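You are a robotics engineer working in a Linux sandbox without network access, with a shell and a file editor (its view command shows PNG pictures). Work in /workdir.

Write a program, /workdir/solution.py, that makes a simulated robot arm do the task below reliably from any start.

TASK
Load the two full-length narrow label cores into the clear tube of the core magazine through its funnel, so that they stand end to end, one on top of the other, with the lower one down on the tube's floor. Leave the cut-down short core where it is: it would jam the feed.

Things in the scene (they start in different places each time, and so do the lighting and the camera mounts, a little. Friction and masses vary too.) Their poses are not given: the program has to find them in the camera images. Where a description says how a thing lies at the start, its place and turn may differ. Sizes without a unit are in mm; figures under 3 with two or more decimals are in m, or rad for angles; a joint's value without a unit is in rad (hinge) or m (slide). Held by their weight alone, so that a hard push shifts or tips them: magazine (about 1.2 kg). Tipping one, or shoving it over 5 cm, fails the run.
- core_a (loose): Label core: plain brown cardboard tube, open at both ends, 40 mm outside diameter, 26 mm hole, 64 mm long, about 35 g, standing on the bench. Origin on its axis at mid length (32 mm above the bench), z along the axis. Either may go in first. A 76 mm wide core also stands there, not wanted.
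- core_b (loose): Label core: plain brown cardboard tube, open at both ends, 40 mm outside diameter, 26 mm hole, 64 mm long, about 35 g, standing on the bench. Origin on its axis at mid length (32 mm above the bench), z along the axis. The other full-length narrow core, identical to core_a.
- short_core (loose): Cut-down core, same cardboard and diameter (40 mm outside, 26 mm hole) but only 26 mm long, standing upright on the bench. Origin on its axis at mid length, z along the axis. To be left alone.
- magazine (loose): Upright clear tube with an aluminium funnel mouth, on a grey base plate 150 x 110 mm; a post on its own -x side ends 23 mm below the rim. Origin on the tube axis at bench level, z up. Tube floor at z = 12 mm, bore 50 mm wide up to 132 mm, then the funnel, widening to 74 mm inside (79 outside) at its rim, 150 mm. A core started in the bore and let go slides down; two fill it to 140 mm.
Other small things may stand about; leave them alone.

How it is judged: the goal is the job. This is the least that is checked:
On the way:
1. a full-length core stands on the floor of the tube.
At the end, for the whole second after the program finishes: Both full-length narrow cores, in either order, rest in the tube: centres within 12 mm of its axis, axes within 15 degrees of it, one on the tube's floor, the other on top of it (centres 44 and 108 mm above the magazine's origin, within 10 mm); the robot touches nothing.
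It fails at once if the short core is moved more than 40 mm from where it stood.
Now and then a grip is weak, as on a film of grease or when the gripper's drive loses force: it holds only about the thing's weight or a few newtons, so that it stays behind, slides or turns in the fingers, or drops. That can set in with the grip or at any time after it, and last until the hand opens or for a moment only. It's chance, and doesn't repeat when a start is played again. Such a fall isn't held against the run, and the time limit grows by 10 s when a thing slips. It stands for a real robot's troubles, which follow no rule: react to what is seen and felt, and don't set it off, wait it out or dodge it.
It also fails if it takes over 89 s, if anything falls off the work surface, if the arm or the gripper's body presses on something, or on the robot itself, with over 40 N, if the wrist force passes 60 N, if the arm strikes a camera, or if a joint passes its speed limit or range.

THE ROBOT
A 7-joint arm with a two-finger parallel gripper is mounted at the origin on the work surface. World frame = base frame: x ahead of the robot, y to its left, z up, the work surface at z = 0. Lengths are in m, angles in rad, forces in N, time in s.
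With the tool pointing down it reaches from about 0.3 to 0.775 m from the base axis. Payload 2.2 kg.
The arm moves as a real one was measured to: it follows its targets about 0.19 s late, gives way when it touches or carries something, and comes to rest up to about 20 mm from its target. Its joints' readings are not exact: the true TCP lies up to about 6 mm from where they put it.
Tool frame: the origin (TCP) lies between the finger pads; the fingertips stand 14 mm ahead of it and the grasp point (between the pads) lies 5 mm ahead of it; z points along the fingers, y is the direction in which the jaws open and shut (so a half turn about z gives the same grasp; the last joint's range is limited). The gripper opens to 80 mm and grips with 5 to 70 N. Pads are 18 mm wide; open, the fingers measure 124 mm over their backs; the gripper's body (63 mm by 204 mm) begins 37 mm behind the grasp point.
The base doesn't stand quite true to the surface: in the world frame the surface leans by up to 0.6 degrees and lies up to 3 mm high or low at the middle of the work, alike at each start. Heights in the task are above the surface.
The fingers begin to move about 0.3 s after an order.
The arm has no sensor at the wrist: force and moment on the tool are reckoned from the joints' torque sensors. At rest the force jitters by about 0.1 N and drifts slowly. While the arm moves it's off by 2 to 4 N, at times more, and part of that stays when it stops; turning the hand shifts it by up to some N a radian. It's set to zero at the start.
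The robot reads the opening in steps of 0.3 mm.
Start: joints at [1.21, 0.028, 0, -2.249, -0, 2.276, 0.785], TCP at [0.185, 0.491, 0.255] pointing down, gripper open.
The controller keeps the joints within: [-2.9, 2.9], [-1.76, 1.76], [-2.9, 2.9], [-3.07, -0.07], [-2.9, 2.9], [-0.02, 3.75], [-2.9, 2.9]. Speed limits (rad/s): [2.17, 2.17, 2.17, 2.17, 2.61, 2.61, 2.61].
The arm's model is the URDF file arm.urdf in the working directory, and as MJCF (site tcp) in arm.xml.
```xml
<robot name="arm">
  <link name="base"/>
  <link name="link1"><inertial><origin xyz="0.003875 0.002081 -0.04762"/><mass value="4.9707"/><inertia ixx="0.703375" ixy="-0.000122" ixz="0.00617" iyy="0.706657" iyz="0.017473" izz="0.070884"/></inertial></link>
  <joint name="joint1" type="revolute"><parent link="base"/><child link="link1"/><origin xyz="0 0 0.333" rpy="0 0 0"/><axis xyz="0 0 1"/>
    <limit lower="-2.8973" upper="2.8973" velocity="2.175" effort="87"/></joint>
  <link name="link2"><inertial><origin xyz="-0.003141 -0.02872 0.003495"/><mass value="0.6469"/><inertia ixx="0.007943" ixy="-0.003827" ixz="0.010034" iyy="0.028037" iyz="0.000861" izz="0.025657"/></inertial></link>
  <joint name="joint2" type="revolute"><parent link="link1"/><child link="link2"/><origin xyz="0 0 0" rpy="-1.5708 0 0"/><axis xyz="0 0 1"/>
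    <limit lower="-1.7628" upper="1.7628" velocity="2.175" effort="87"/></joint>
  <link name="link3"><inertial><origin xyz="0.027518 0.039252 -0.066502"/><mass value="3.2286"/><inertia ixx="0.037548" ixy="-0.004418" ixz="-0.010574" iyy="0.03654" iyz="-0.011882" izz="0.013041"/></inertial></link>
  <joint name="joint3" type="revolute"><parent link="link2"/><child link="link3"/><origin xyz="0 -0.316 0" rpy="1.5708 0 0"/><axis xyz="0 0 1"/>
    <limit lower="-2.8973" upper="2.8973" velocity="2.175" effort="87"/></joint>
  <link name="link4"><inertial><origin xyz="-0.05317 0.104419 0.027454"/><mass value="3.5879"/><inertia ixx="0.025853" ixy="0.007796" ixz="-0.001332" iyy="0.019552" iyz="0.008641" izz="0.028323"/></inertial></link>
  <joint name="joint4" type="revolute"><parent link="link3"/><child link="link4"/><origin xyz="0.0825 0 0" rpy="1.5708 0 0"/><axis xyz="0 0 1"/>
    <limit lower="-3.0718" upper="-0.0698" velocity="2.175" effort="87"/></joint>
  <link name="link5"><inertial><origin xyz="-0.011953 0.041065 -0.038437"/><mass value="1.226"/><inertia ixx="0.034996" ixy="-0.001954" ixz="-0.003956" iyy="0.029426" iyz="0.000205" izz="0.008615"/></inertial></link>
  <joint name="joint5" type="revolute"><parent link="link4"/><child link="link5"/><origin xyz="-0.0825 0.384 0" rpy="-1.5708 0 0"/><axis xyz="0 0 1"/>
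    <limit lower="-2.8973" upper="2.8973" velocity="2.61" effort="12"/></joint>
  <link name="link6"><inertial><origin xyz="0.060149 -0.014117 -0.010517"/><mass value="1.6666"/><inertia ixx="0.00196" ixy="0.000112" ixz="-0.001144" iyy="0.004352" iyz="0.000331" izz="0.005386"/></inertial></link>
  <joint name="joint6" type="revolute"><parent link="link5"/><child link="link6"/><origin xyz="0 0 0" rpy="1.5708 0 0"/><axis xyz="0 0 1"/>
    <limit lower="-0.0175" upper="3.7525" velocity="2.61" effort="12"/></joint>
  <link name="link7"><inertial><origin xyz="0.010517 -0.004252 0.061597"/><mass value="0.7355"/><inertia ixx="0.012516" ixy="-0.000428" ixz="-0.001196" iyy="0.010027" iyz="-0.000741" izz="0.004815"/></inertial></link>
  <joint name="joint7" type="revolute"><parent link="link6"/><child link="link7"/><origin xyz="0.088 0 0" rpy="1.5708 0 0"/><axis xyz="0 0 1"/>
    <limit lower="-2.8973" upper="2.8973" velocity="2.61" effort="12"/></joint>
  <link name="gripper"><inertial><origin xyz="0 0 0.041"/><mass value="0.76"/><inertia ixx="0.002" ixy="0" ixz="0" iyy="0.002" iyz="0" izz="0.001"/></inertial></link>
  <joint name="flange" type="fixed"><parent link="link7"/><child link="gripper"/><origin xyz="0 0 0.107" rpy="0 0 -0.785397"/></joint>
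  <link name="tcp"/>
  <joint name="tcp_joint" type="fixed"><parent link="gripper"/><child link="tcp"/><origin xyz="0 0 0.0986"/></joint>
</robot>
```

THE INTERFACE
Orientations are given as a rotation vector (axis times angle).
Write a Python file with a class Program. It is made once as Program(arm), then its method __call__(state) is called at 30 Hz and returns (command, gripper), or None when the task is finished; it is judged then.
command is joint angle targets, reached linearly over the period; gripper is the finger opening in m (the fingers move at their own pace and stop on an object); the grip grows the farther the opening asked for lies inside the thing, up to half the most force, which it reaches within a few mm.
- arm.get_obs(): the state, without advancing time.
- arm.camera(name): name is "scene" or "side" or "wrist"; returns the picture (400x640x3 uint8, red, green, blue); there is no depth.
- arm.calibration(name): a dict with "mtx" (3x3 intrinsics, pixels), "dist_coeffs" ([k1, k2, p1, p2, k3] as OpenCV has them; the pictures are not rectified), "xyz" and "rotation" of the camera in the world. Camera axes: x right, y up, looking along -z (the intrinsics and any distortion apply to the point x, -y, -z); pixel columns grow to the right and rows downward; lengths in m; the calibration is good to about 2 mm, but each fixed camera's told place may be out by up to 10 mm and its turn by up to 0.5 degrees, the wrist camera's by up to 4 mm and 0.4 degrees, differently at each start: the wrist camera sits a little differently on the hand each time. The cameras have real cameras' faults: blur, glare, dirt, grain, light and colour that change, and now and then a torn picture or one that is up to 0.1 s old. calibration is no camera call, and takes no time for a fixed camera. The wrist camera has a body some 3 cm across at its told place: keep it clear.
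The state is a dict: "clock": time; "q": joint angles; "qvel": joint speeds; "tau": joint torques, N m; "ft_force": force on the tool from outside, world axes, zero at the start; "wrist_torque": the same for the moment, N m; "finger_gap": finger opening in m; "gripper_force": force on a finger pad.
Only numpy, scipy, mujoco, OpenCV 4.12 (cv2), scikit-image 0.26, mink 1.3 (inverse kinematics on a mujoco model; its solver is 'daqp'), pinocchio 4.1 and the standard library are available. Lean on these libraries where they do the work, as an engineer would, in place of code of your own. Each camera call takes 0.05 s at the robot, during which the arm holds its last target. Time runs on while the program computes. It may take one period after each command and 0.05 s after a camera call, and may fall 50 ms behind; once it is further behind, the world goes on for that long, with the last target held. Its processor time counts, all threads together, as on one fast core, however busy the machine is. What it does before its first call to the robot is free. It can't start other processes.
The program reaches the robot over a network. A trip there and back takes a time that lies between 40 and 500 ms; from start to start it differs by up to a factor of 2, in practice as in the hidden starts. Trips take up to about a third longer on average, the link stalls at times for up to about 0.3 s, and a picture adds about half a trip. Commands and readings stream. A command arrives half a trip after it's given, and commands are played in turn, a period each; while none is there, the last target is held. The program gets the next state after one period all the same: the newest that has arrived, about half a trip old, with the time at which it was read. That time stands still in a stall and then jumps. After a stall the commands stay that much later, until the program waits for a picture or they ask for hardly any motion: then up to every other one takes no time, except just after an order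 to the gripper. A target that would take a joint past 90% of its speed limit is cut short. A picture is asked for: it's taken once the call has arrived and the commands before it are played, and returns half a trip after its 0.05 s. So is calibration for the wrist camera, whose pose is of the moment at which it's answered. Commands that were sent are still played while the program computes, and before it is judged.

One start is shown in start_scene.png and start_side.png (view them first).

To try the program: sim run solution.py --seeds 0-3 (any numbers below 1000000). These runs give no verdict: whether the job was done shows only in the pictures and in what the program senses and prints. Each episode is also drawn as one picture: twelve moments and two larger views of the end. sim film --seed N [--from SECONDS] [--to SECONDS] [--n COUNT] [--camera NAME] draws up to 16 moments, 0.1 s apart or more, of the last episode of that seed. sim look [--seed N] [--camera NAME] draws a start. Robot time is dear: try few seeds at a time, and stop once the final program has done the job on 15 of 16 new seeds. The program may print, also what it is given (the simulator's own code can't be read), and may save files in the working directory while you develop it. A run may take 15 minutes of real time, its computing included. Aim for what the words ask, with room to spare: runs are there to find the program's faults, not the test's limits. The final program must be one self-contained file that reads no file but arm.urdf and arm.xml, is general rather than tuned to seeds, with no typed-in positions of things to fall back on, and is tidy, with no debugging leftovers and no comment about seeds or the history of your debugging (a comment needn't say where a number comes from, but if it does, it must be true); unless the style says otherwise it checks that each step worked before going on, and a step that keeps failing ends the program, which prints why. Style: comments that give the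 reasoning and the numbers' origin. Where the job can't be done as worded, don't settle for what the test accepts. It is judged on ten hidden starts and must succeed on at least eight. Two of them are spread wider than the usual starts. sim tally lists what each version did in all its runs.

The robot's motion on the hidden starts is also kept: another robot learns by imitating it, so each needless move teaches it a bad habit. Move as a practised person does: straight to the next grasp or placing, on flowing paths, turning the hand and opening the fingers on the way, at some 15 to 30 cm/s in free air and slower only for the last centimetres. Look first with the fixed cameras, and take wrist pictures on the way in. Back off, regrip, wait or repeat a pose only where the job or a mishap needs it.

View /workdir/start_scene.png

View /workdir/start_side.png

```bash
cd /workdir; ls -la; cat arm.xml; sim --help; sim run --help; sim look --help; sim film --help; nproc
```

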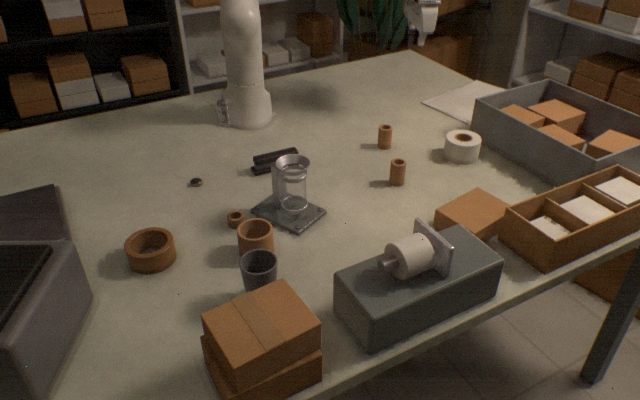

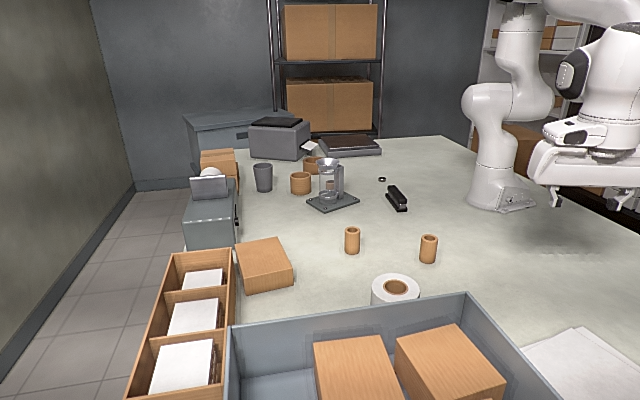

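```text
total 760
drwxr-xr-x  3 agent agent   4096 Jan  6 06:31 .
drwxr-xr-x 23 root  root    4096 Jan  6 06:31 ..
-rw-r--r--  1 agent agent   3571 Jan  1  1970 arm.urdf
-rw-r--r--  1 agent agent   2540 Jan  1  1970 arm.xml
drwxr-xr-x  2 agent agent   4096 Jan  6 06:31 pics
-rw-r--r--  1 agent agent 398231 Jan  1  1970 start_scene.png
-rw-r--r--  1 agent agent 354376 Jan  1  1970 start_side.png
<mujoco model="arm">
  <compiler angle="radian" eulerseq="XYZ"/>
  <worldbody>
    <body name="link1" pos="0 0 0.333" euler="0 0 0">
      <joint name="joint1" axis="0 0 1" range="-2.8973 2.8973" armature="0.161"/>
      <inertial pos="0.003875 0.002081 -0.04762" mass="4.9707" fullinertia="0.703375 0.706657 0.070884 -0.000122 0.00617 0.017473"/>
      <body name="link2" pos="0 0 0" euler="-1.5708 0 0">
        <joint name="joint2" axis="0 0 1" range="-1.7628 1.7628" armature="0.236"/>
        <inertial pos="-0.003141 -0.02872 0.003495" mass="0.6469" fullinertia="0.007943 0.028037 0.025657 -0.003827 0.010034 0.000861"/>
        <body name="link3" pos="0 -0.316 0" euler="1.5708 0 0">
          <joint name="joint3" axis="0 0 1" range="-2.8973 2.8973" armature="0.154"/>
          <inertial pos="0.027518 0.039252 -0.066502" mass="3.2286" fullinertia="0.037548 0.03654 0.013041 -0.004418 -0.010574 -0.011882"/>
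          <body name="link4" pos="0.0825 0 0" euler="1.5708 0 0">
            <joint name="joint4" axis="0 0 1" range="-3.0718 -0.0698" armature="0.104"/>
            <inertial pos="-0.05317 0.104419 0.027454" mass="3.5879" fullinertia="0.025853 0.019552 0.028323 0.007796 -0.001332 0.008641"/>
            <body name="link5" pos="-0.0825 0.384 0" euler="-1.5708 0 0">
              <joint name="joint5" axis="0 0 1" range="-2.8973 2.8973" armature="0.0567"/>
              <inertial pos="-0.011953 0.041065 -0.038437" mass="1.226" fullinertia="0.034996 0.029426 0.008615 -0.001954 -0.003956 0.000205"/>
              <body name="link6" pos="0 0 0" euler="1.5708 0 0">
                <joint name="joint6" axis="0 0 1" range="-0.0175 3.7525" armature="0.0485"/>
                <inertial pos="0.060149 -0.014117 -0.010517" mass="1.6666" fullinertia="0.00196 0.004352 0.005386 0.000112 -0.001144 0.000331"/>
                <body name="link7" pos="0.088 0 0" euler="1.5708 0 0">
                  <joint name="joint7" axis="0 0 1" range="-2.8973 2.8973" armature="0.033"/>
                  <inertial pos="0.010517 -0.004252 0.061597" mass="0.7355" fullinertia="0.012516 0.010027 0.004815 -0.000428 -0.001196 -0.000741"/>
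                  <body name="gripper" pos="0 0 0.107" euler="0 0 -0.785397">
                    <inertial pos="0 0 0.041" mass="0.76" diaginertia="0.002 0.002 0.001"/>
                    <site name="tcp" pos="0 0 0.0986"/>
                  </body>
                </body>
              </body>
            </body>
          </body>
        </body>
      </body>
    </body>
  </worldbody>
</mujoco>usage: sim [-h] {run,look,film,tally} ...

positional arguments:
  {run,look,film,tally}

options:
  -h, --help            show this help message and exit
usage: sim run [-h] [--seeds SEEDS] [--film] program

positional arguments:
  program

options:
  -h, --help     show this help message and exit
  --seeds SEEDS
  --film
usage: sim look [-h] [--seed SEED] [--camera CAMERA]

options:
  -h, --help       show this help message and exit
  --seed SEED
  --camera CAMERA
usage: sim film [-h] [--seed SEED] [--from START] [--to STOP] [--n N]
                [--camera CAMERA]

options:
  -h, --help       show this help message and exit
  --seed SEED
  --from START
  --to STOP
  --n N
  --camera CAMERA
4
```

```bash
cd /workdir; for s in 0 1 2; do sim look --seed $s; done; sim look --seed 0 --camera wrist; ls -la pics; sim tally; python -c "import matplotlib; print('mpl')"; python --version
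```

```text
picture: /workdir/pics/look_1.png
picture: /workdir/pics/look_2.png
picture: /workdir/pics/look_3.png
picture: /workdir/pics/look_4.png
total 1380
drwxr-xr-x 2 agent agent   4096 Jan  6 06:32 .
drwxr-xr-x 3 agent agent   4096 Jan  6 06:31 ..
-rw-r--r-- 1 agent agent 416611 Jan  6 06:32 look_1.png
-rw-r--r-- 1 agent agent 347641 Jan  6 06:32 look_2.png
-rw-r--r-- 1 agent agent 354636 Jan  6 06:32 look_3.png
-rw-r--r-- 1 agent agent 280201 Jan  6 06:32 look_4.png
no runs yet
Python 3.13.15
Traceback (most recent call last):
  File "<string>", line 1, in <module>
    import matplotlib; print('mpl')
    ^^^^^^^^^^^^^^^^^
ModuleNotFoundError: No module named 'matplotlib'
```

View /workdir/pics/look_1.png

View /workdir/pics/look_2.png

View /workdir/pics/look_3.png

View /workdir/pics/look_4.png

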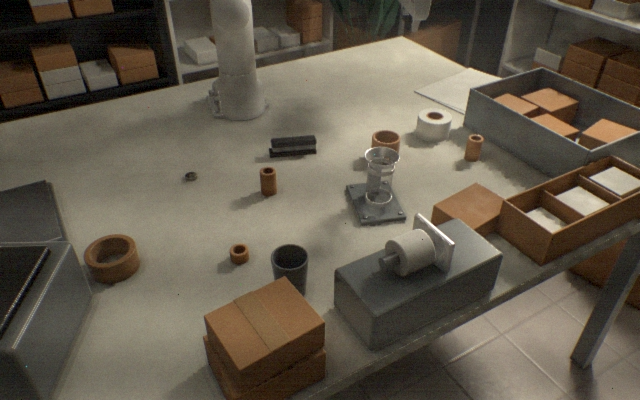

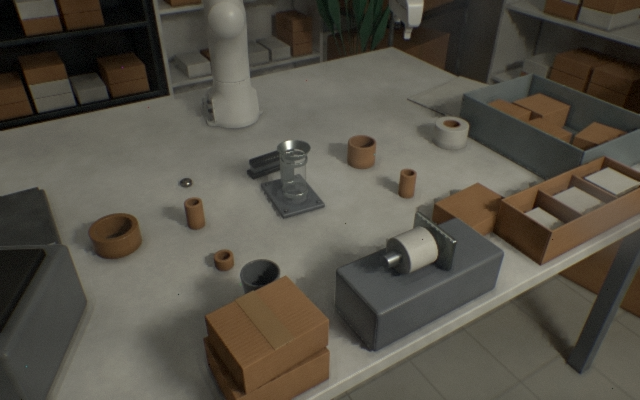

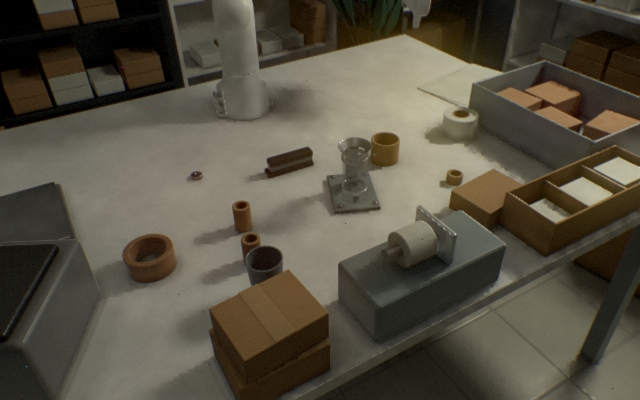

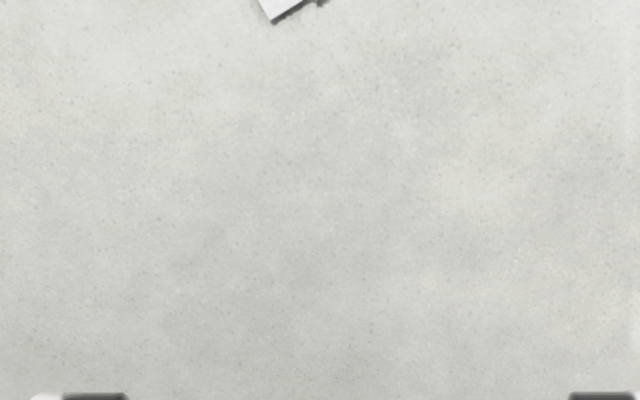

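```bash
cd /workdir; mkdir -p dev data; cat > dev/capture.py <<'E'
import numpy as np, pickle
class Program:
    def __init__(s, arm):
        s.arm=arm
    def __call__(s, st):
        a=s.arm; d={'state':st}; ts=[st['clock']]
        for c in ('scene','side','wrist'):
            d[c]=a.camera(c); ts.append(a.get_obs()['clock']); d[c+'_cal']=a.calibration(c); ts.append(a.get_obs()['clock'])
        key='%06d'%(int(abs(d['scene_cal']['xyz'][0])*1e8)%1000000)
        pickle.dump(d,open('data/cap_%s.pkl'%key,'wb'))
        print('key',key,np.round(ts,3))
        return None
E
sim run dev/capture.py --seeds 0-2; ls data; python - <<'E'
import pickle,glob,numpy as np
np.set_printoptions(precision=4,suppress=True)
for f in glob.glob('/workdir/data/*.pkl'):
    d=pickle.load(open(f,'rb'))
    for k,v in d.items():
        if k.endswith('cal') or k=='state': print(k,v)
E
```

```text
seed 0: ran (2.19 s)
  peaks (forces smoothed over 0.04 s; joint_speed as a share of its limit): {'wrist_N': 0.05, 'joint_speed': 0.0}
  printed:
    key 104340 [0.    0.167 0.167 0.417 0.417 0.642 0.833]
seed 1: ran (2.11 s)
  peaks (forces smoothed over 0.04 s; joint_speed as a share of its limit): {'wrist_N': 0.05, 'joint_speed': 0.0}
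  printed:
    key 591423 [0.    0.167 0.167 0.375 0.375 0.592 0.742]
seed 2: ran (2.23 s)
  peaks (forces smoothed over 0.04 s; joint_speed as a share of its limit): {'wrist_N': 0.05, 'joint_speed': 0.0}
  printed:
    key 844229 [0.    0.25  0.25  0.475 0.475 0.708 0.867]
3 run
cap_104340.pkl
cap_591423.pkl
cap_844229.pkl
state {'clock': 0.0, 'q': array([ 1.2099,  0.0332,  0.0001, -2.2481, -0.    ,  2.2764,  0.7854]), 'qvel': array([-0.0007, -0.0001,  0.0008,  0.0011,  0.0008,  0.0009,  0.0005]), 'tau': array([ -0.0351, -30.0655,   0.0556,  21.3911,   0.5013,   2.4548,
        -0.0499]), 'ft_force': array([0., 0., 0.]), 'wrist_torque': array([ 0.0033, -0.0076,  0.0022]), 'gripper_force': 0.0, 'finger_gap': 0.080367}
scene_cal {'mtx': array([[510.3333,   0.    , 319.5   ],
       [  0.    , 510.3333, 197.3889],
       [  0.    ,   0.    ,   1.    ]]), 'dist_coeffs': array([0.0297, 0.    , 0.    , 0.    , 0.    ]), 'xyz': array([ 1.3859, -0.5503,  0.7238]), 'rotation': array([0.8719, 0.4814, 0.9385])}
side_cal {'mtx': array([[361.4833,   0.    , 319.0417],
       [  0.    , 361.0667, 198.5667],
       [  0.    ,   0.    ,   1.    ]]), 'dist_coeffs': array([-0.0547,  0.0615,  0.0004,  0.0008, -0.0205]), 'xyz': array([0.7411, 0.995 , 0.5193]), 'rotation': array([0.1161, 1.629 , 2.5022])}
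wrist_cal {'mtx': array([[604.5,   0. , 332.2],
       [  0. , 604.5, 199. ],
       [  0. ,   0. ,   1. ]]), 'dist_coeffs': array([0.0327, 0.    , 0.    , 0.    , 0.    ]), 'xyz': array([0.2108, 0.5641, 0.3303]), 'rotation': array([-0.3571,  0.0646, -0.3566])}
state {'clock': 0.0, 'q': array([ 1.2099,  0.0332,  0.0001, -2.2481, -0.    ,  2.2764,  0.7854]), 'qvel': array([ 0.0005,  0.0002,  0.0004, -0.0002,  0.0007,  0.0005,  0.0002]), 'tau': array([ -0.0399, -30.0944,   0.0085,  21.3532,   0.4819,   2.4448,
        -0.0835]), 'ft_force': array([0., 0., 0.]), 'wrist_torque': array([ 0.0008,  0.0044, -0.0024]), 'gripper_force': 0.0, 'finger_gap': 0.080367}
scene_cal {'mtx': array([[510.3333,   0.    , 319.5   ],
       [  0.    , 510.3333, 197.3889],
       [  0.    ,   0.    ,   1.    ]]), 'dist_coeffs': array([0.0297, 0.    , 0.    , 0.    , 0.    ]), 'xyz': array([ 1.3984, -0.5169,  0.7452]), 'rotation': array([0.8312, 0.5021, 0.9545])}
side_cal {'mtx': array([[361.4833,   0.    , 319.0417],
       [  0.    , 361.0667, 198.5667],
       [  0.    ,   0.    ,   1.    ]]), 'dist_coeffs': array([-0.0547,  0.0615,  0.0004,  0.0008, -0.0205]), 'xyz': array([0.7393, 1.0006, 0.5422]), 'rotation': array([0.1183, 1.6263, 2.5503])}
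wrist_cal {'mtx': array([[604.5,   0. , 332.2],
       [  0. , 604.5, 199. ],
       [  0. ,   0. ,   1. ]]), 'dist_coeffs': array([0.0327, 0.    , 0.    , 0.    , 0.    ]), 'xyz': array([0.2108, 0.5641, 0.3303]), 'rotation': array([-0.3571,  0.0646, -0.3566])}
state {'clock': 0.0, 'q': array([ 1.2099,  0.0332,  0.0001, -2.2481, -0.    ,  2.2764,  0.7854]), 'qvel': array([-0.0009, -0.0004, -0.0008,  0.0004,  0.0007,  0.0015,  0.0002]), 'tau': array([ -0.0394, -30.097 ,   0.0404,  21.3536,   0.4733,   2.4427,
        -0.0494]), 'ft_force': array([0., 0., 0.]), 'wrist_torque': array([-0.0022, -0.0014, -0.0034]), 'gripper_force': 0.0, 'finger_gap': 0.080367}
scene_cal {'mtx': array([[510.3333,   0.    , 319.5   ],
       [  0.    , 510.3333, 197.3889],
       [  0.    ,   0.    ,   1.    ]]), 'dist_coeffs': array([0.0297, 0.    , 0.    , 0.    , 0.    ]), 'xyz': array([ 1.381 , -0.5276,  0.7644]), 'rotation': array([0.8423, 0.4794, 0.9595])}
side_cal {'mtx': array([[361.4833,   0.    , 319.0417],
       [  0.    , 361.0667, 198.5667],
       [  0.    ,   0.    ,   1.    ]]), 'dist_coeffs': array([-0.0547,  0.0615,  0.0004,  0.0008, -0.0205]), 'xyz': array([0.7418, 0.9807, 0.5033]), 'rotation': array([0.1519, 1.6553, 2.5333])}
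wrist_cal {'mtx': array([[604.5,   0. , 332.2],
       [  0. , 604.5, 199. ],
       [  0. ,   0. ,   1. ]]), 'dist_coeffs': array([0.0327, 0.    , 0.    , 0.    , 0.    ]), 'xyz': array([0.2108, 0.5641, 0.3303]), 'rotation': array([-0.3571,  0.0646, -0.3566])}
```

```bash
cd /workdir; sim run dev/capture.py --seeds 3-23 | grep key | awk '{print $2}' | tr '\n' ' '; cat > dev/util.py <<'E'
import pickle,glob,numpy as np,cv2,mujoco
from scipy.spatial.transform import Rotation as Rot
np.set_printoptions(precision=4,suppress=True,linewidth=160)
m=mujoco.MjModel.from_xml_path('/workdir/arm.xml'); dd=mujoco.MjData(m)
def fk(q):
    dd.qpos[:]=q; mujoco.mj_kinematics(m,dd); return dd.site_xpos[0].copy(), dd.site_xmat[0].reshape(3,3).copy()
def caps():
    import os
    return [pickle.load(open(f,'rb')) for f in sorted(glob.glob('/workdir/data/cap_*.pkl'),key=os.path.getmtime)]
E
cd dev; python - <<'E'
from util import *
C=caps(); print(len(C))
d=C[0]; p,R=fk(d['state']['q']); print(p,R)
c=d['wrist_cal']; print(R.T@(c['xyz']-p)); print(R.T@Rot.from_rotvec(c['rotation']).as_matrix())
for cam in ('scene','side'):
  for k in range(2):
    ims=[(d[cam][60:330,60:540] if cam=='scene' else d[cam][100:330,170:520]) for d in C[k*12:k*12+12]]
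    if cam=='side': ims=[cv2.resize(i,None,fx=1.4,fy=1.4,interpolation=cv2.INTER_CUBIC) for i in ims]
    cv2.imwrite(f'../pics/m_{cam}{k}.png',np.vstack([np.hstack(ims[i:i+3]) for i in range(0,12,3)])[...,::-1])
E
```

```text
957010 581673 937048 391648 223854 527147 609726 447648 502347 620097 417631 863287 162412 656844 595948 301897 814076 224957 093214 123531 407108 24
[0.1853 0.491  0.2522] [[ 0.353   0.9356 -0.0017]
 [ 0.9356 -0.353  -0.0046]
 [-0.0049 -0.     -1.    ]]
[ 0.077  -0.0019 -0.0785]
[[ 0.0003  0.9373  0.3486]
 [ 1.     -0.0001 -0.0006]
 [-0.0005  0.3486 -0.9373]]
```

View /workdir/pics/m_scene0.png

View /workdir/pics/m_side0.png

View /workdir/pics/m_scene1.png

View /workdir/pics/m_side1.png

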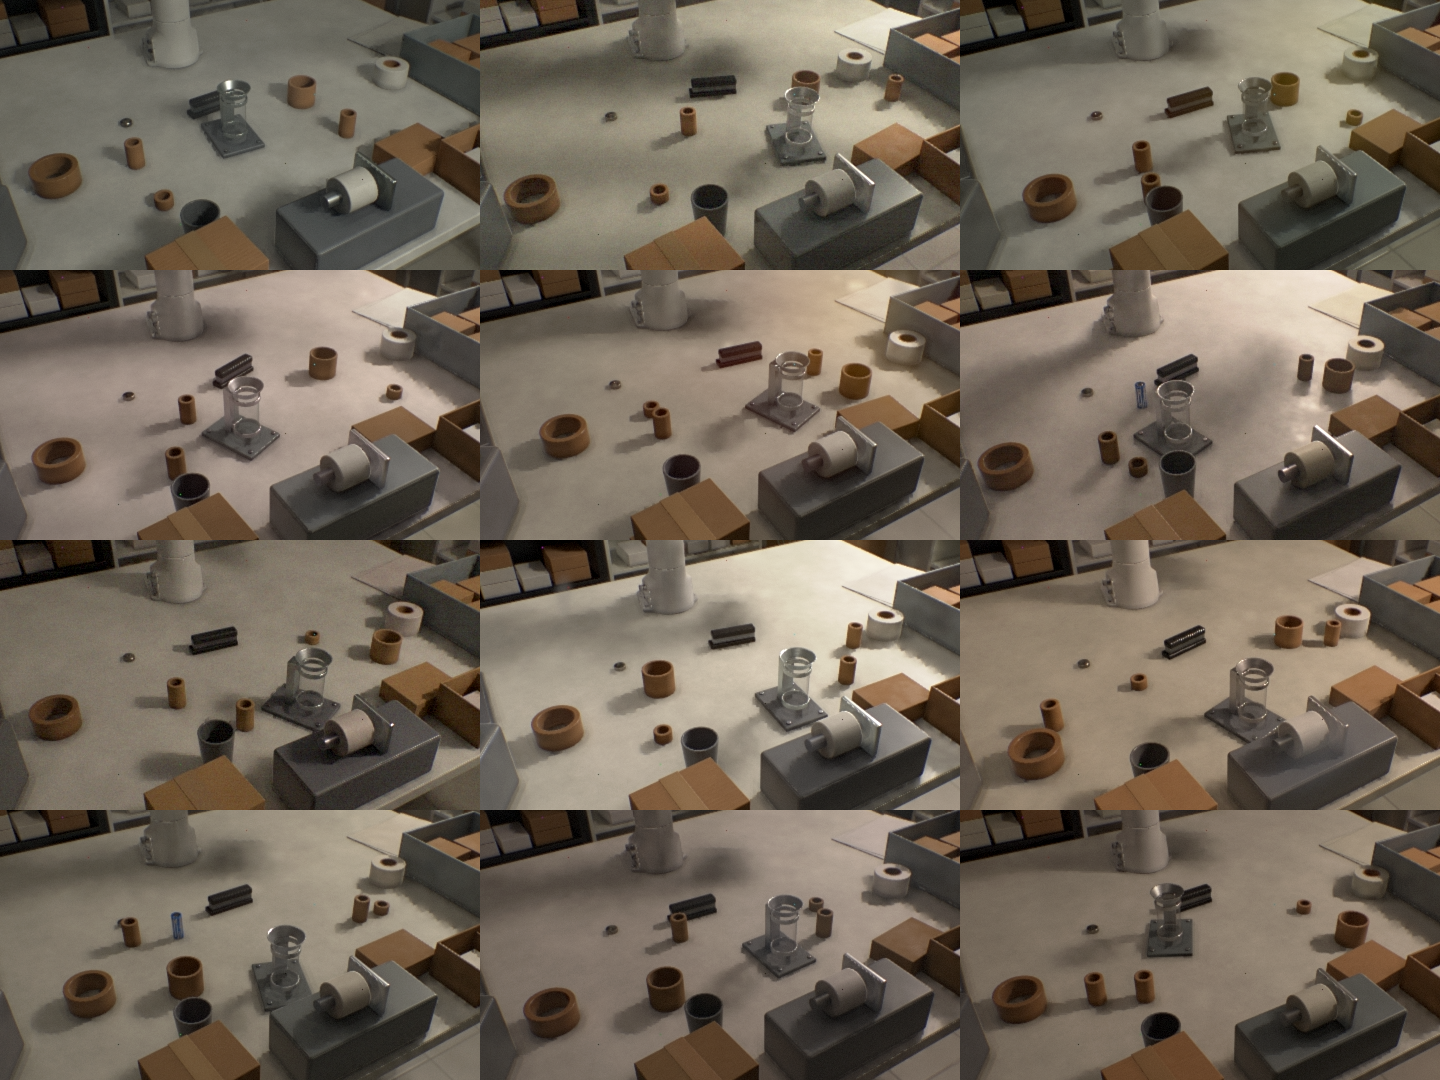

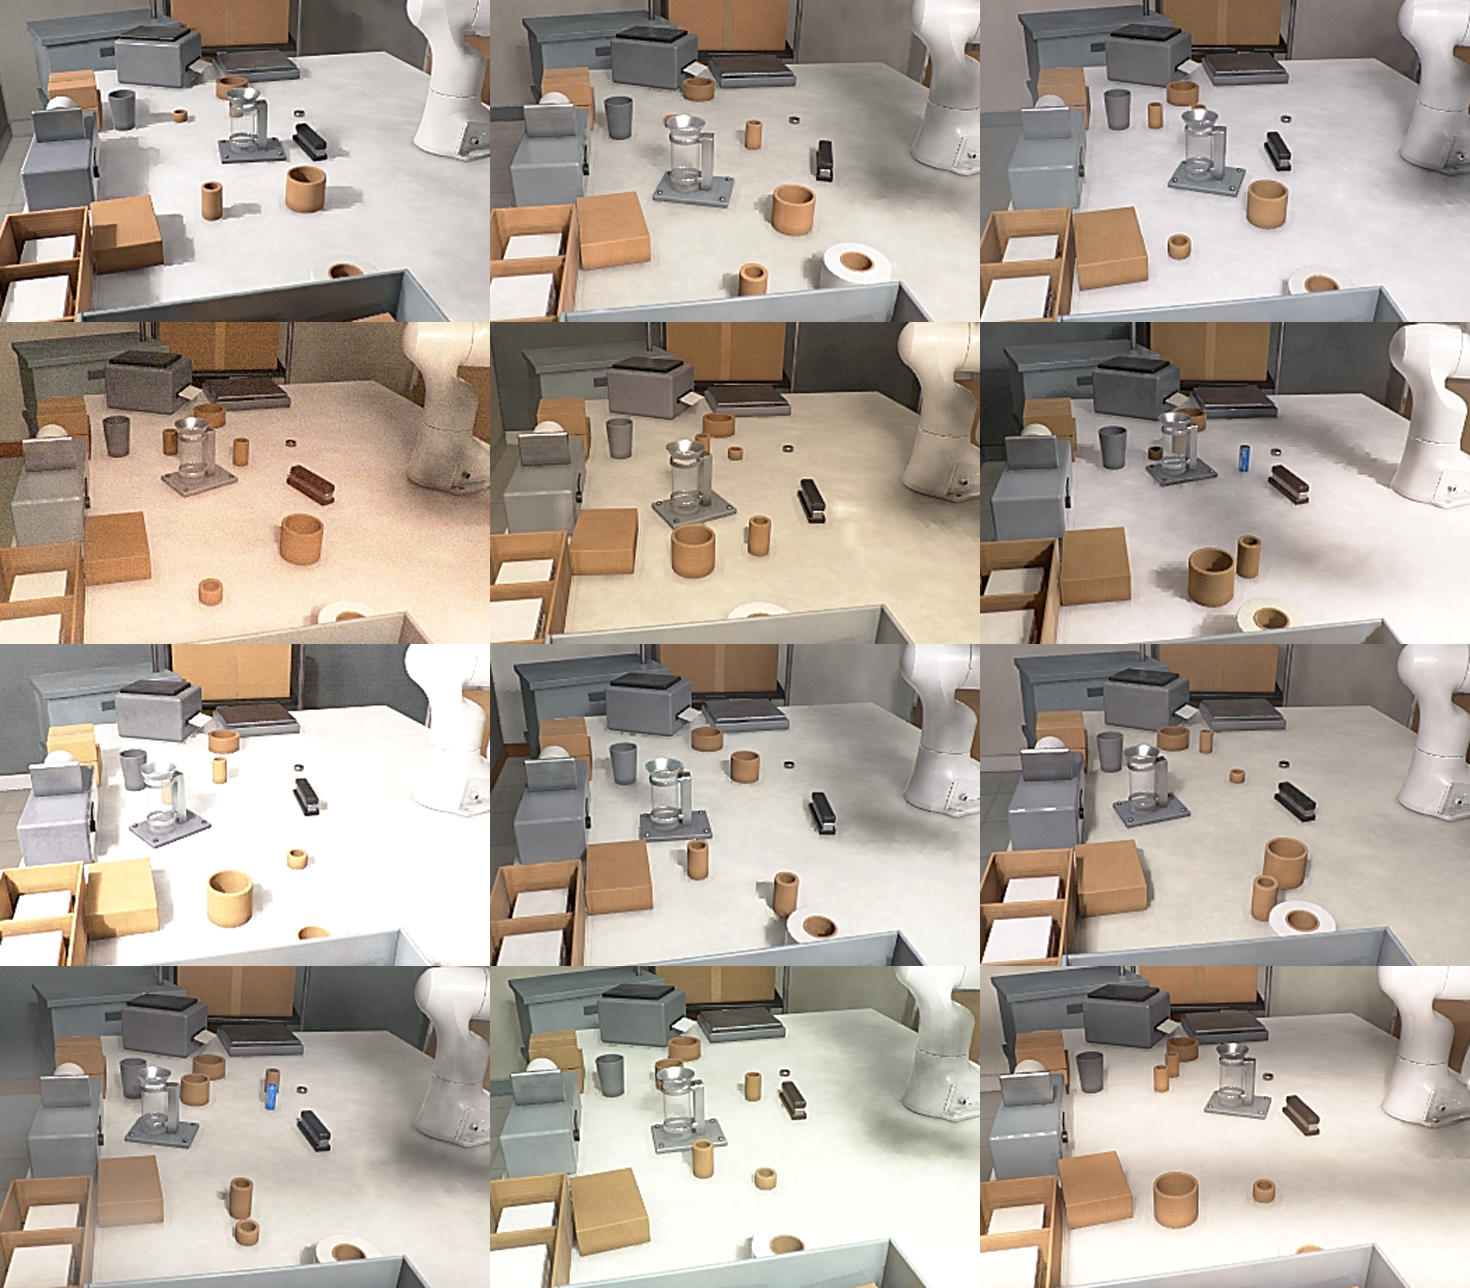

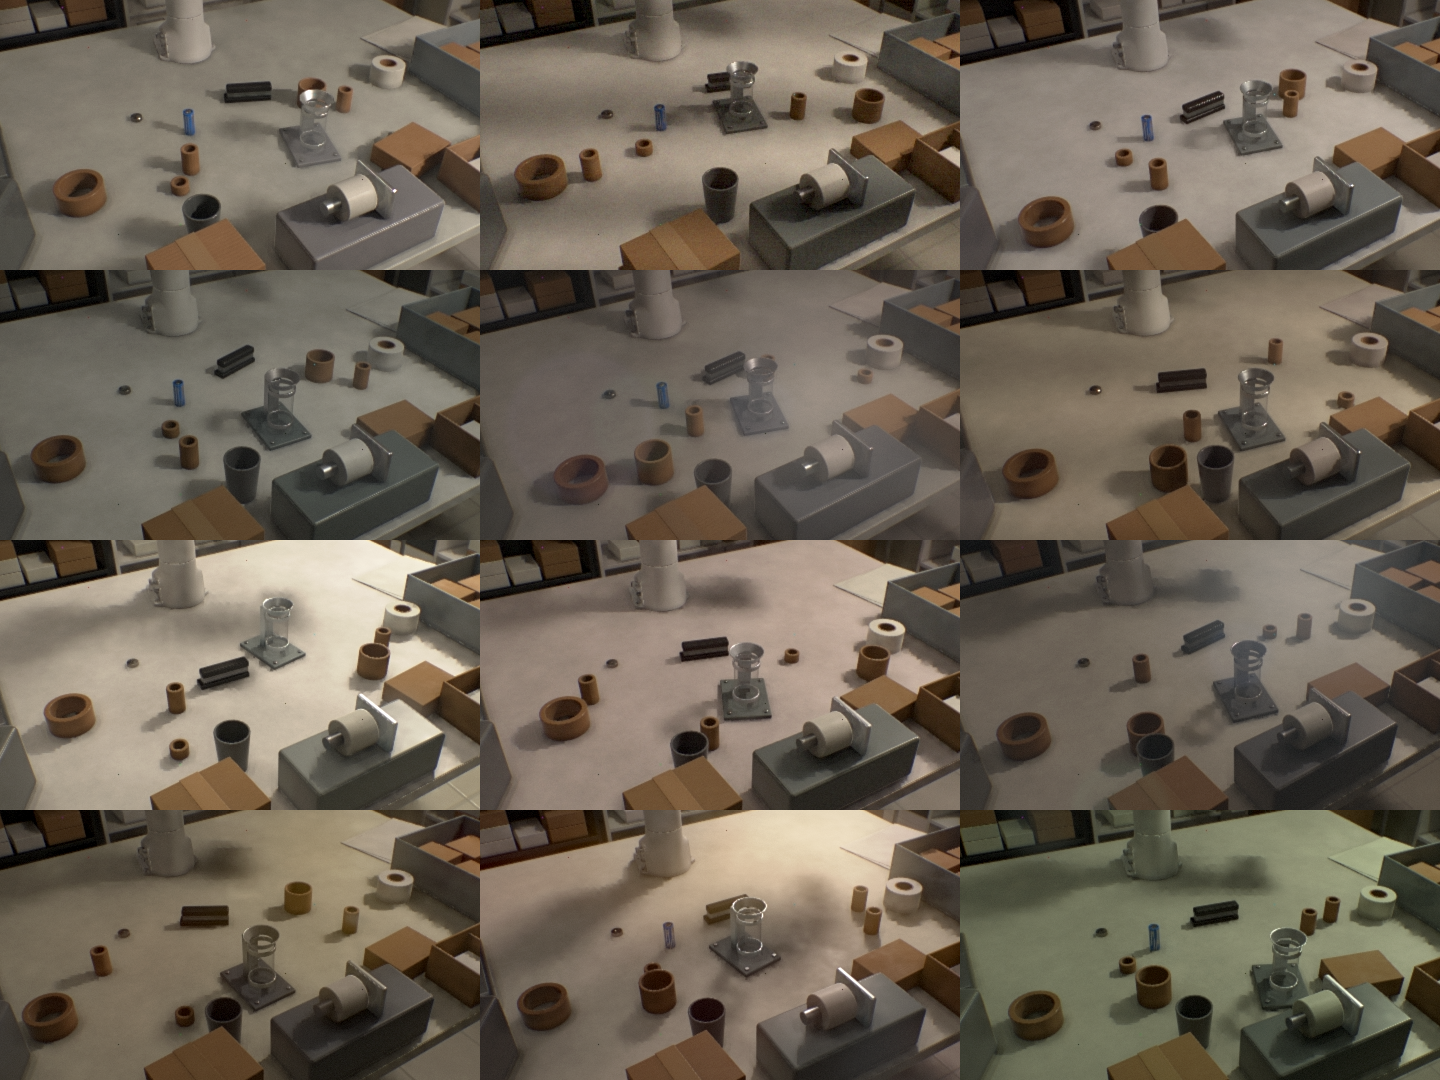

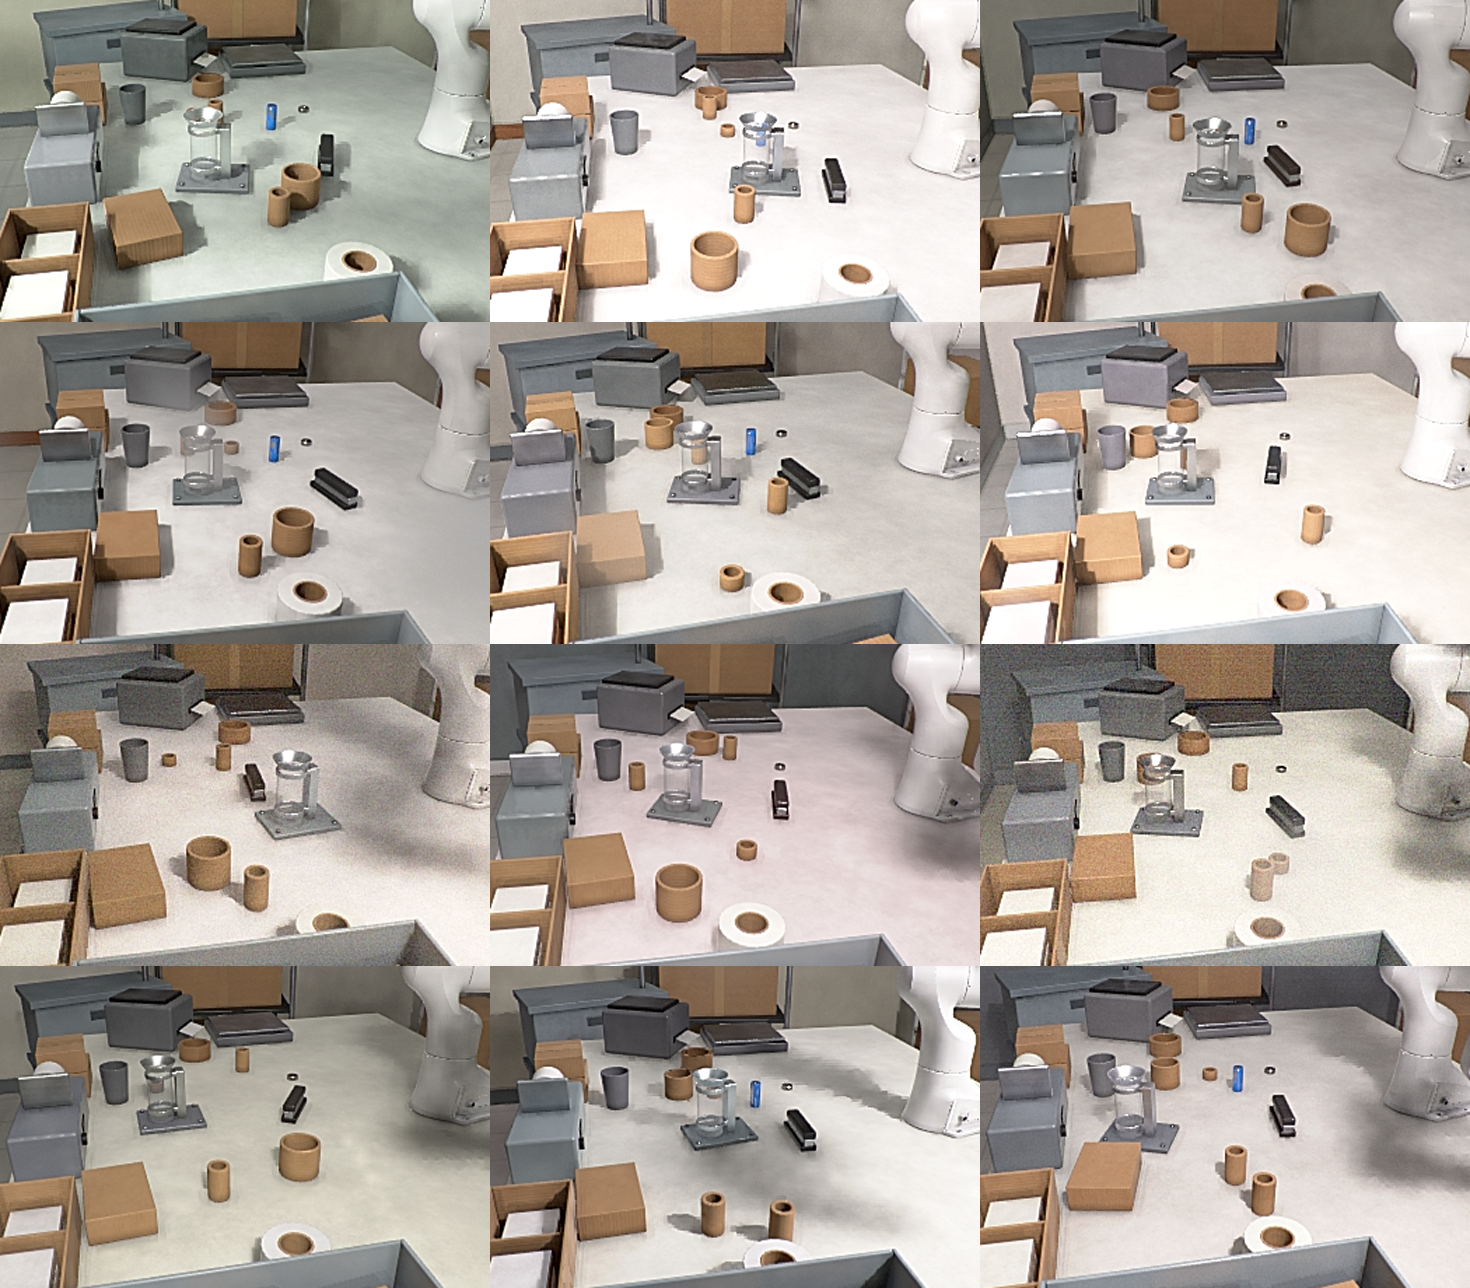

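```bash
cd /workdir/dev; cat >> util.py <<'E'
def proj(cal,P):
    R=Rot.from_rotvec(cal['rotation']).as_matrix()@np.diag([1,-1,-1])
    X=(P-cal['xyz'])@R; x=X[...,0]/X[...,2]; y=X[...,1]/X[...,2]
    k1,k2,p1,p2,k3=cal['dist_coeffs']; r=x*x+y*y; f=1+r*(k1+r*(k2+r*k3))
    K=cal['mtx']
    return np.stack([K[0,0]*(x*f+2*p1*x*y+p2*(r+2*x*x))+K[0,2],K[1,1]*(y*f+p1*(r+2*y*y)+2*p2*x*y)+K[1,2]],-1)
def rect(img,cal,z,x0=.2,x1=.9,y0=-.5,y1=.5,s=.002):
    X,Y=np.meshgrid(np.arange(x0,x1,s),np.arange(y0,y1,s),indexing='ij')
    uv=proj(cal,np.stack([X,Y,X*0+z],-1)).astype(np.float32)
    return cv2.remap(img,uv[...,0],uv[...,1],cv2.INTER_CUBIC)
E
python - <<'E'
from util import *
C=caps()
rows=[]
for i in (0,6,10,17):
    d=C[i]; rows.append(np.hstack([rect(d[c],d[c+'_cal'],z) for c,z in (('scene',.012),('side',.012),('scene',.15))]))
cv2.imwrite('../pics/a.png',np.vstack(rows)[...,::-1])
a=cv2.resize(C[7]['side'][140:260,230:390],None,fx=5,fy=5,interpolation=cv2.INTER_CUBIC);b=cv2.resize(C[3]['scene'][140:260,230:390],None,fx=5,fy=5,interpolation=cv2.INTER_CUBIC)
cv2.imwrite('../pics/b.png',np.hstack([a,b])[...,::-1])
E
```

View /workdir/pics/a.png

View /workdir/pics/b.png

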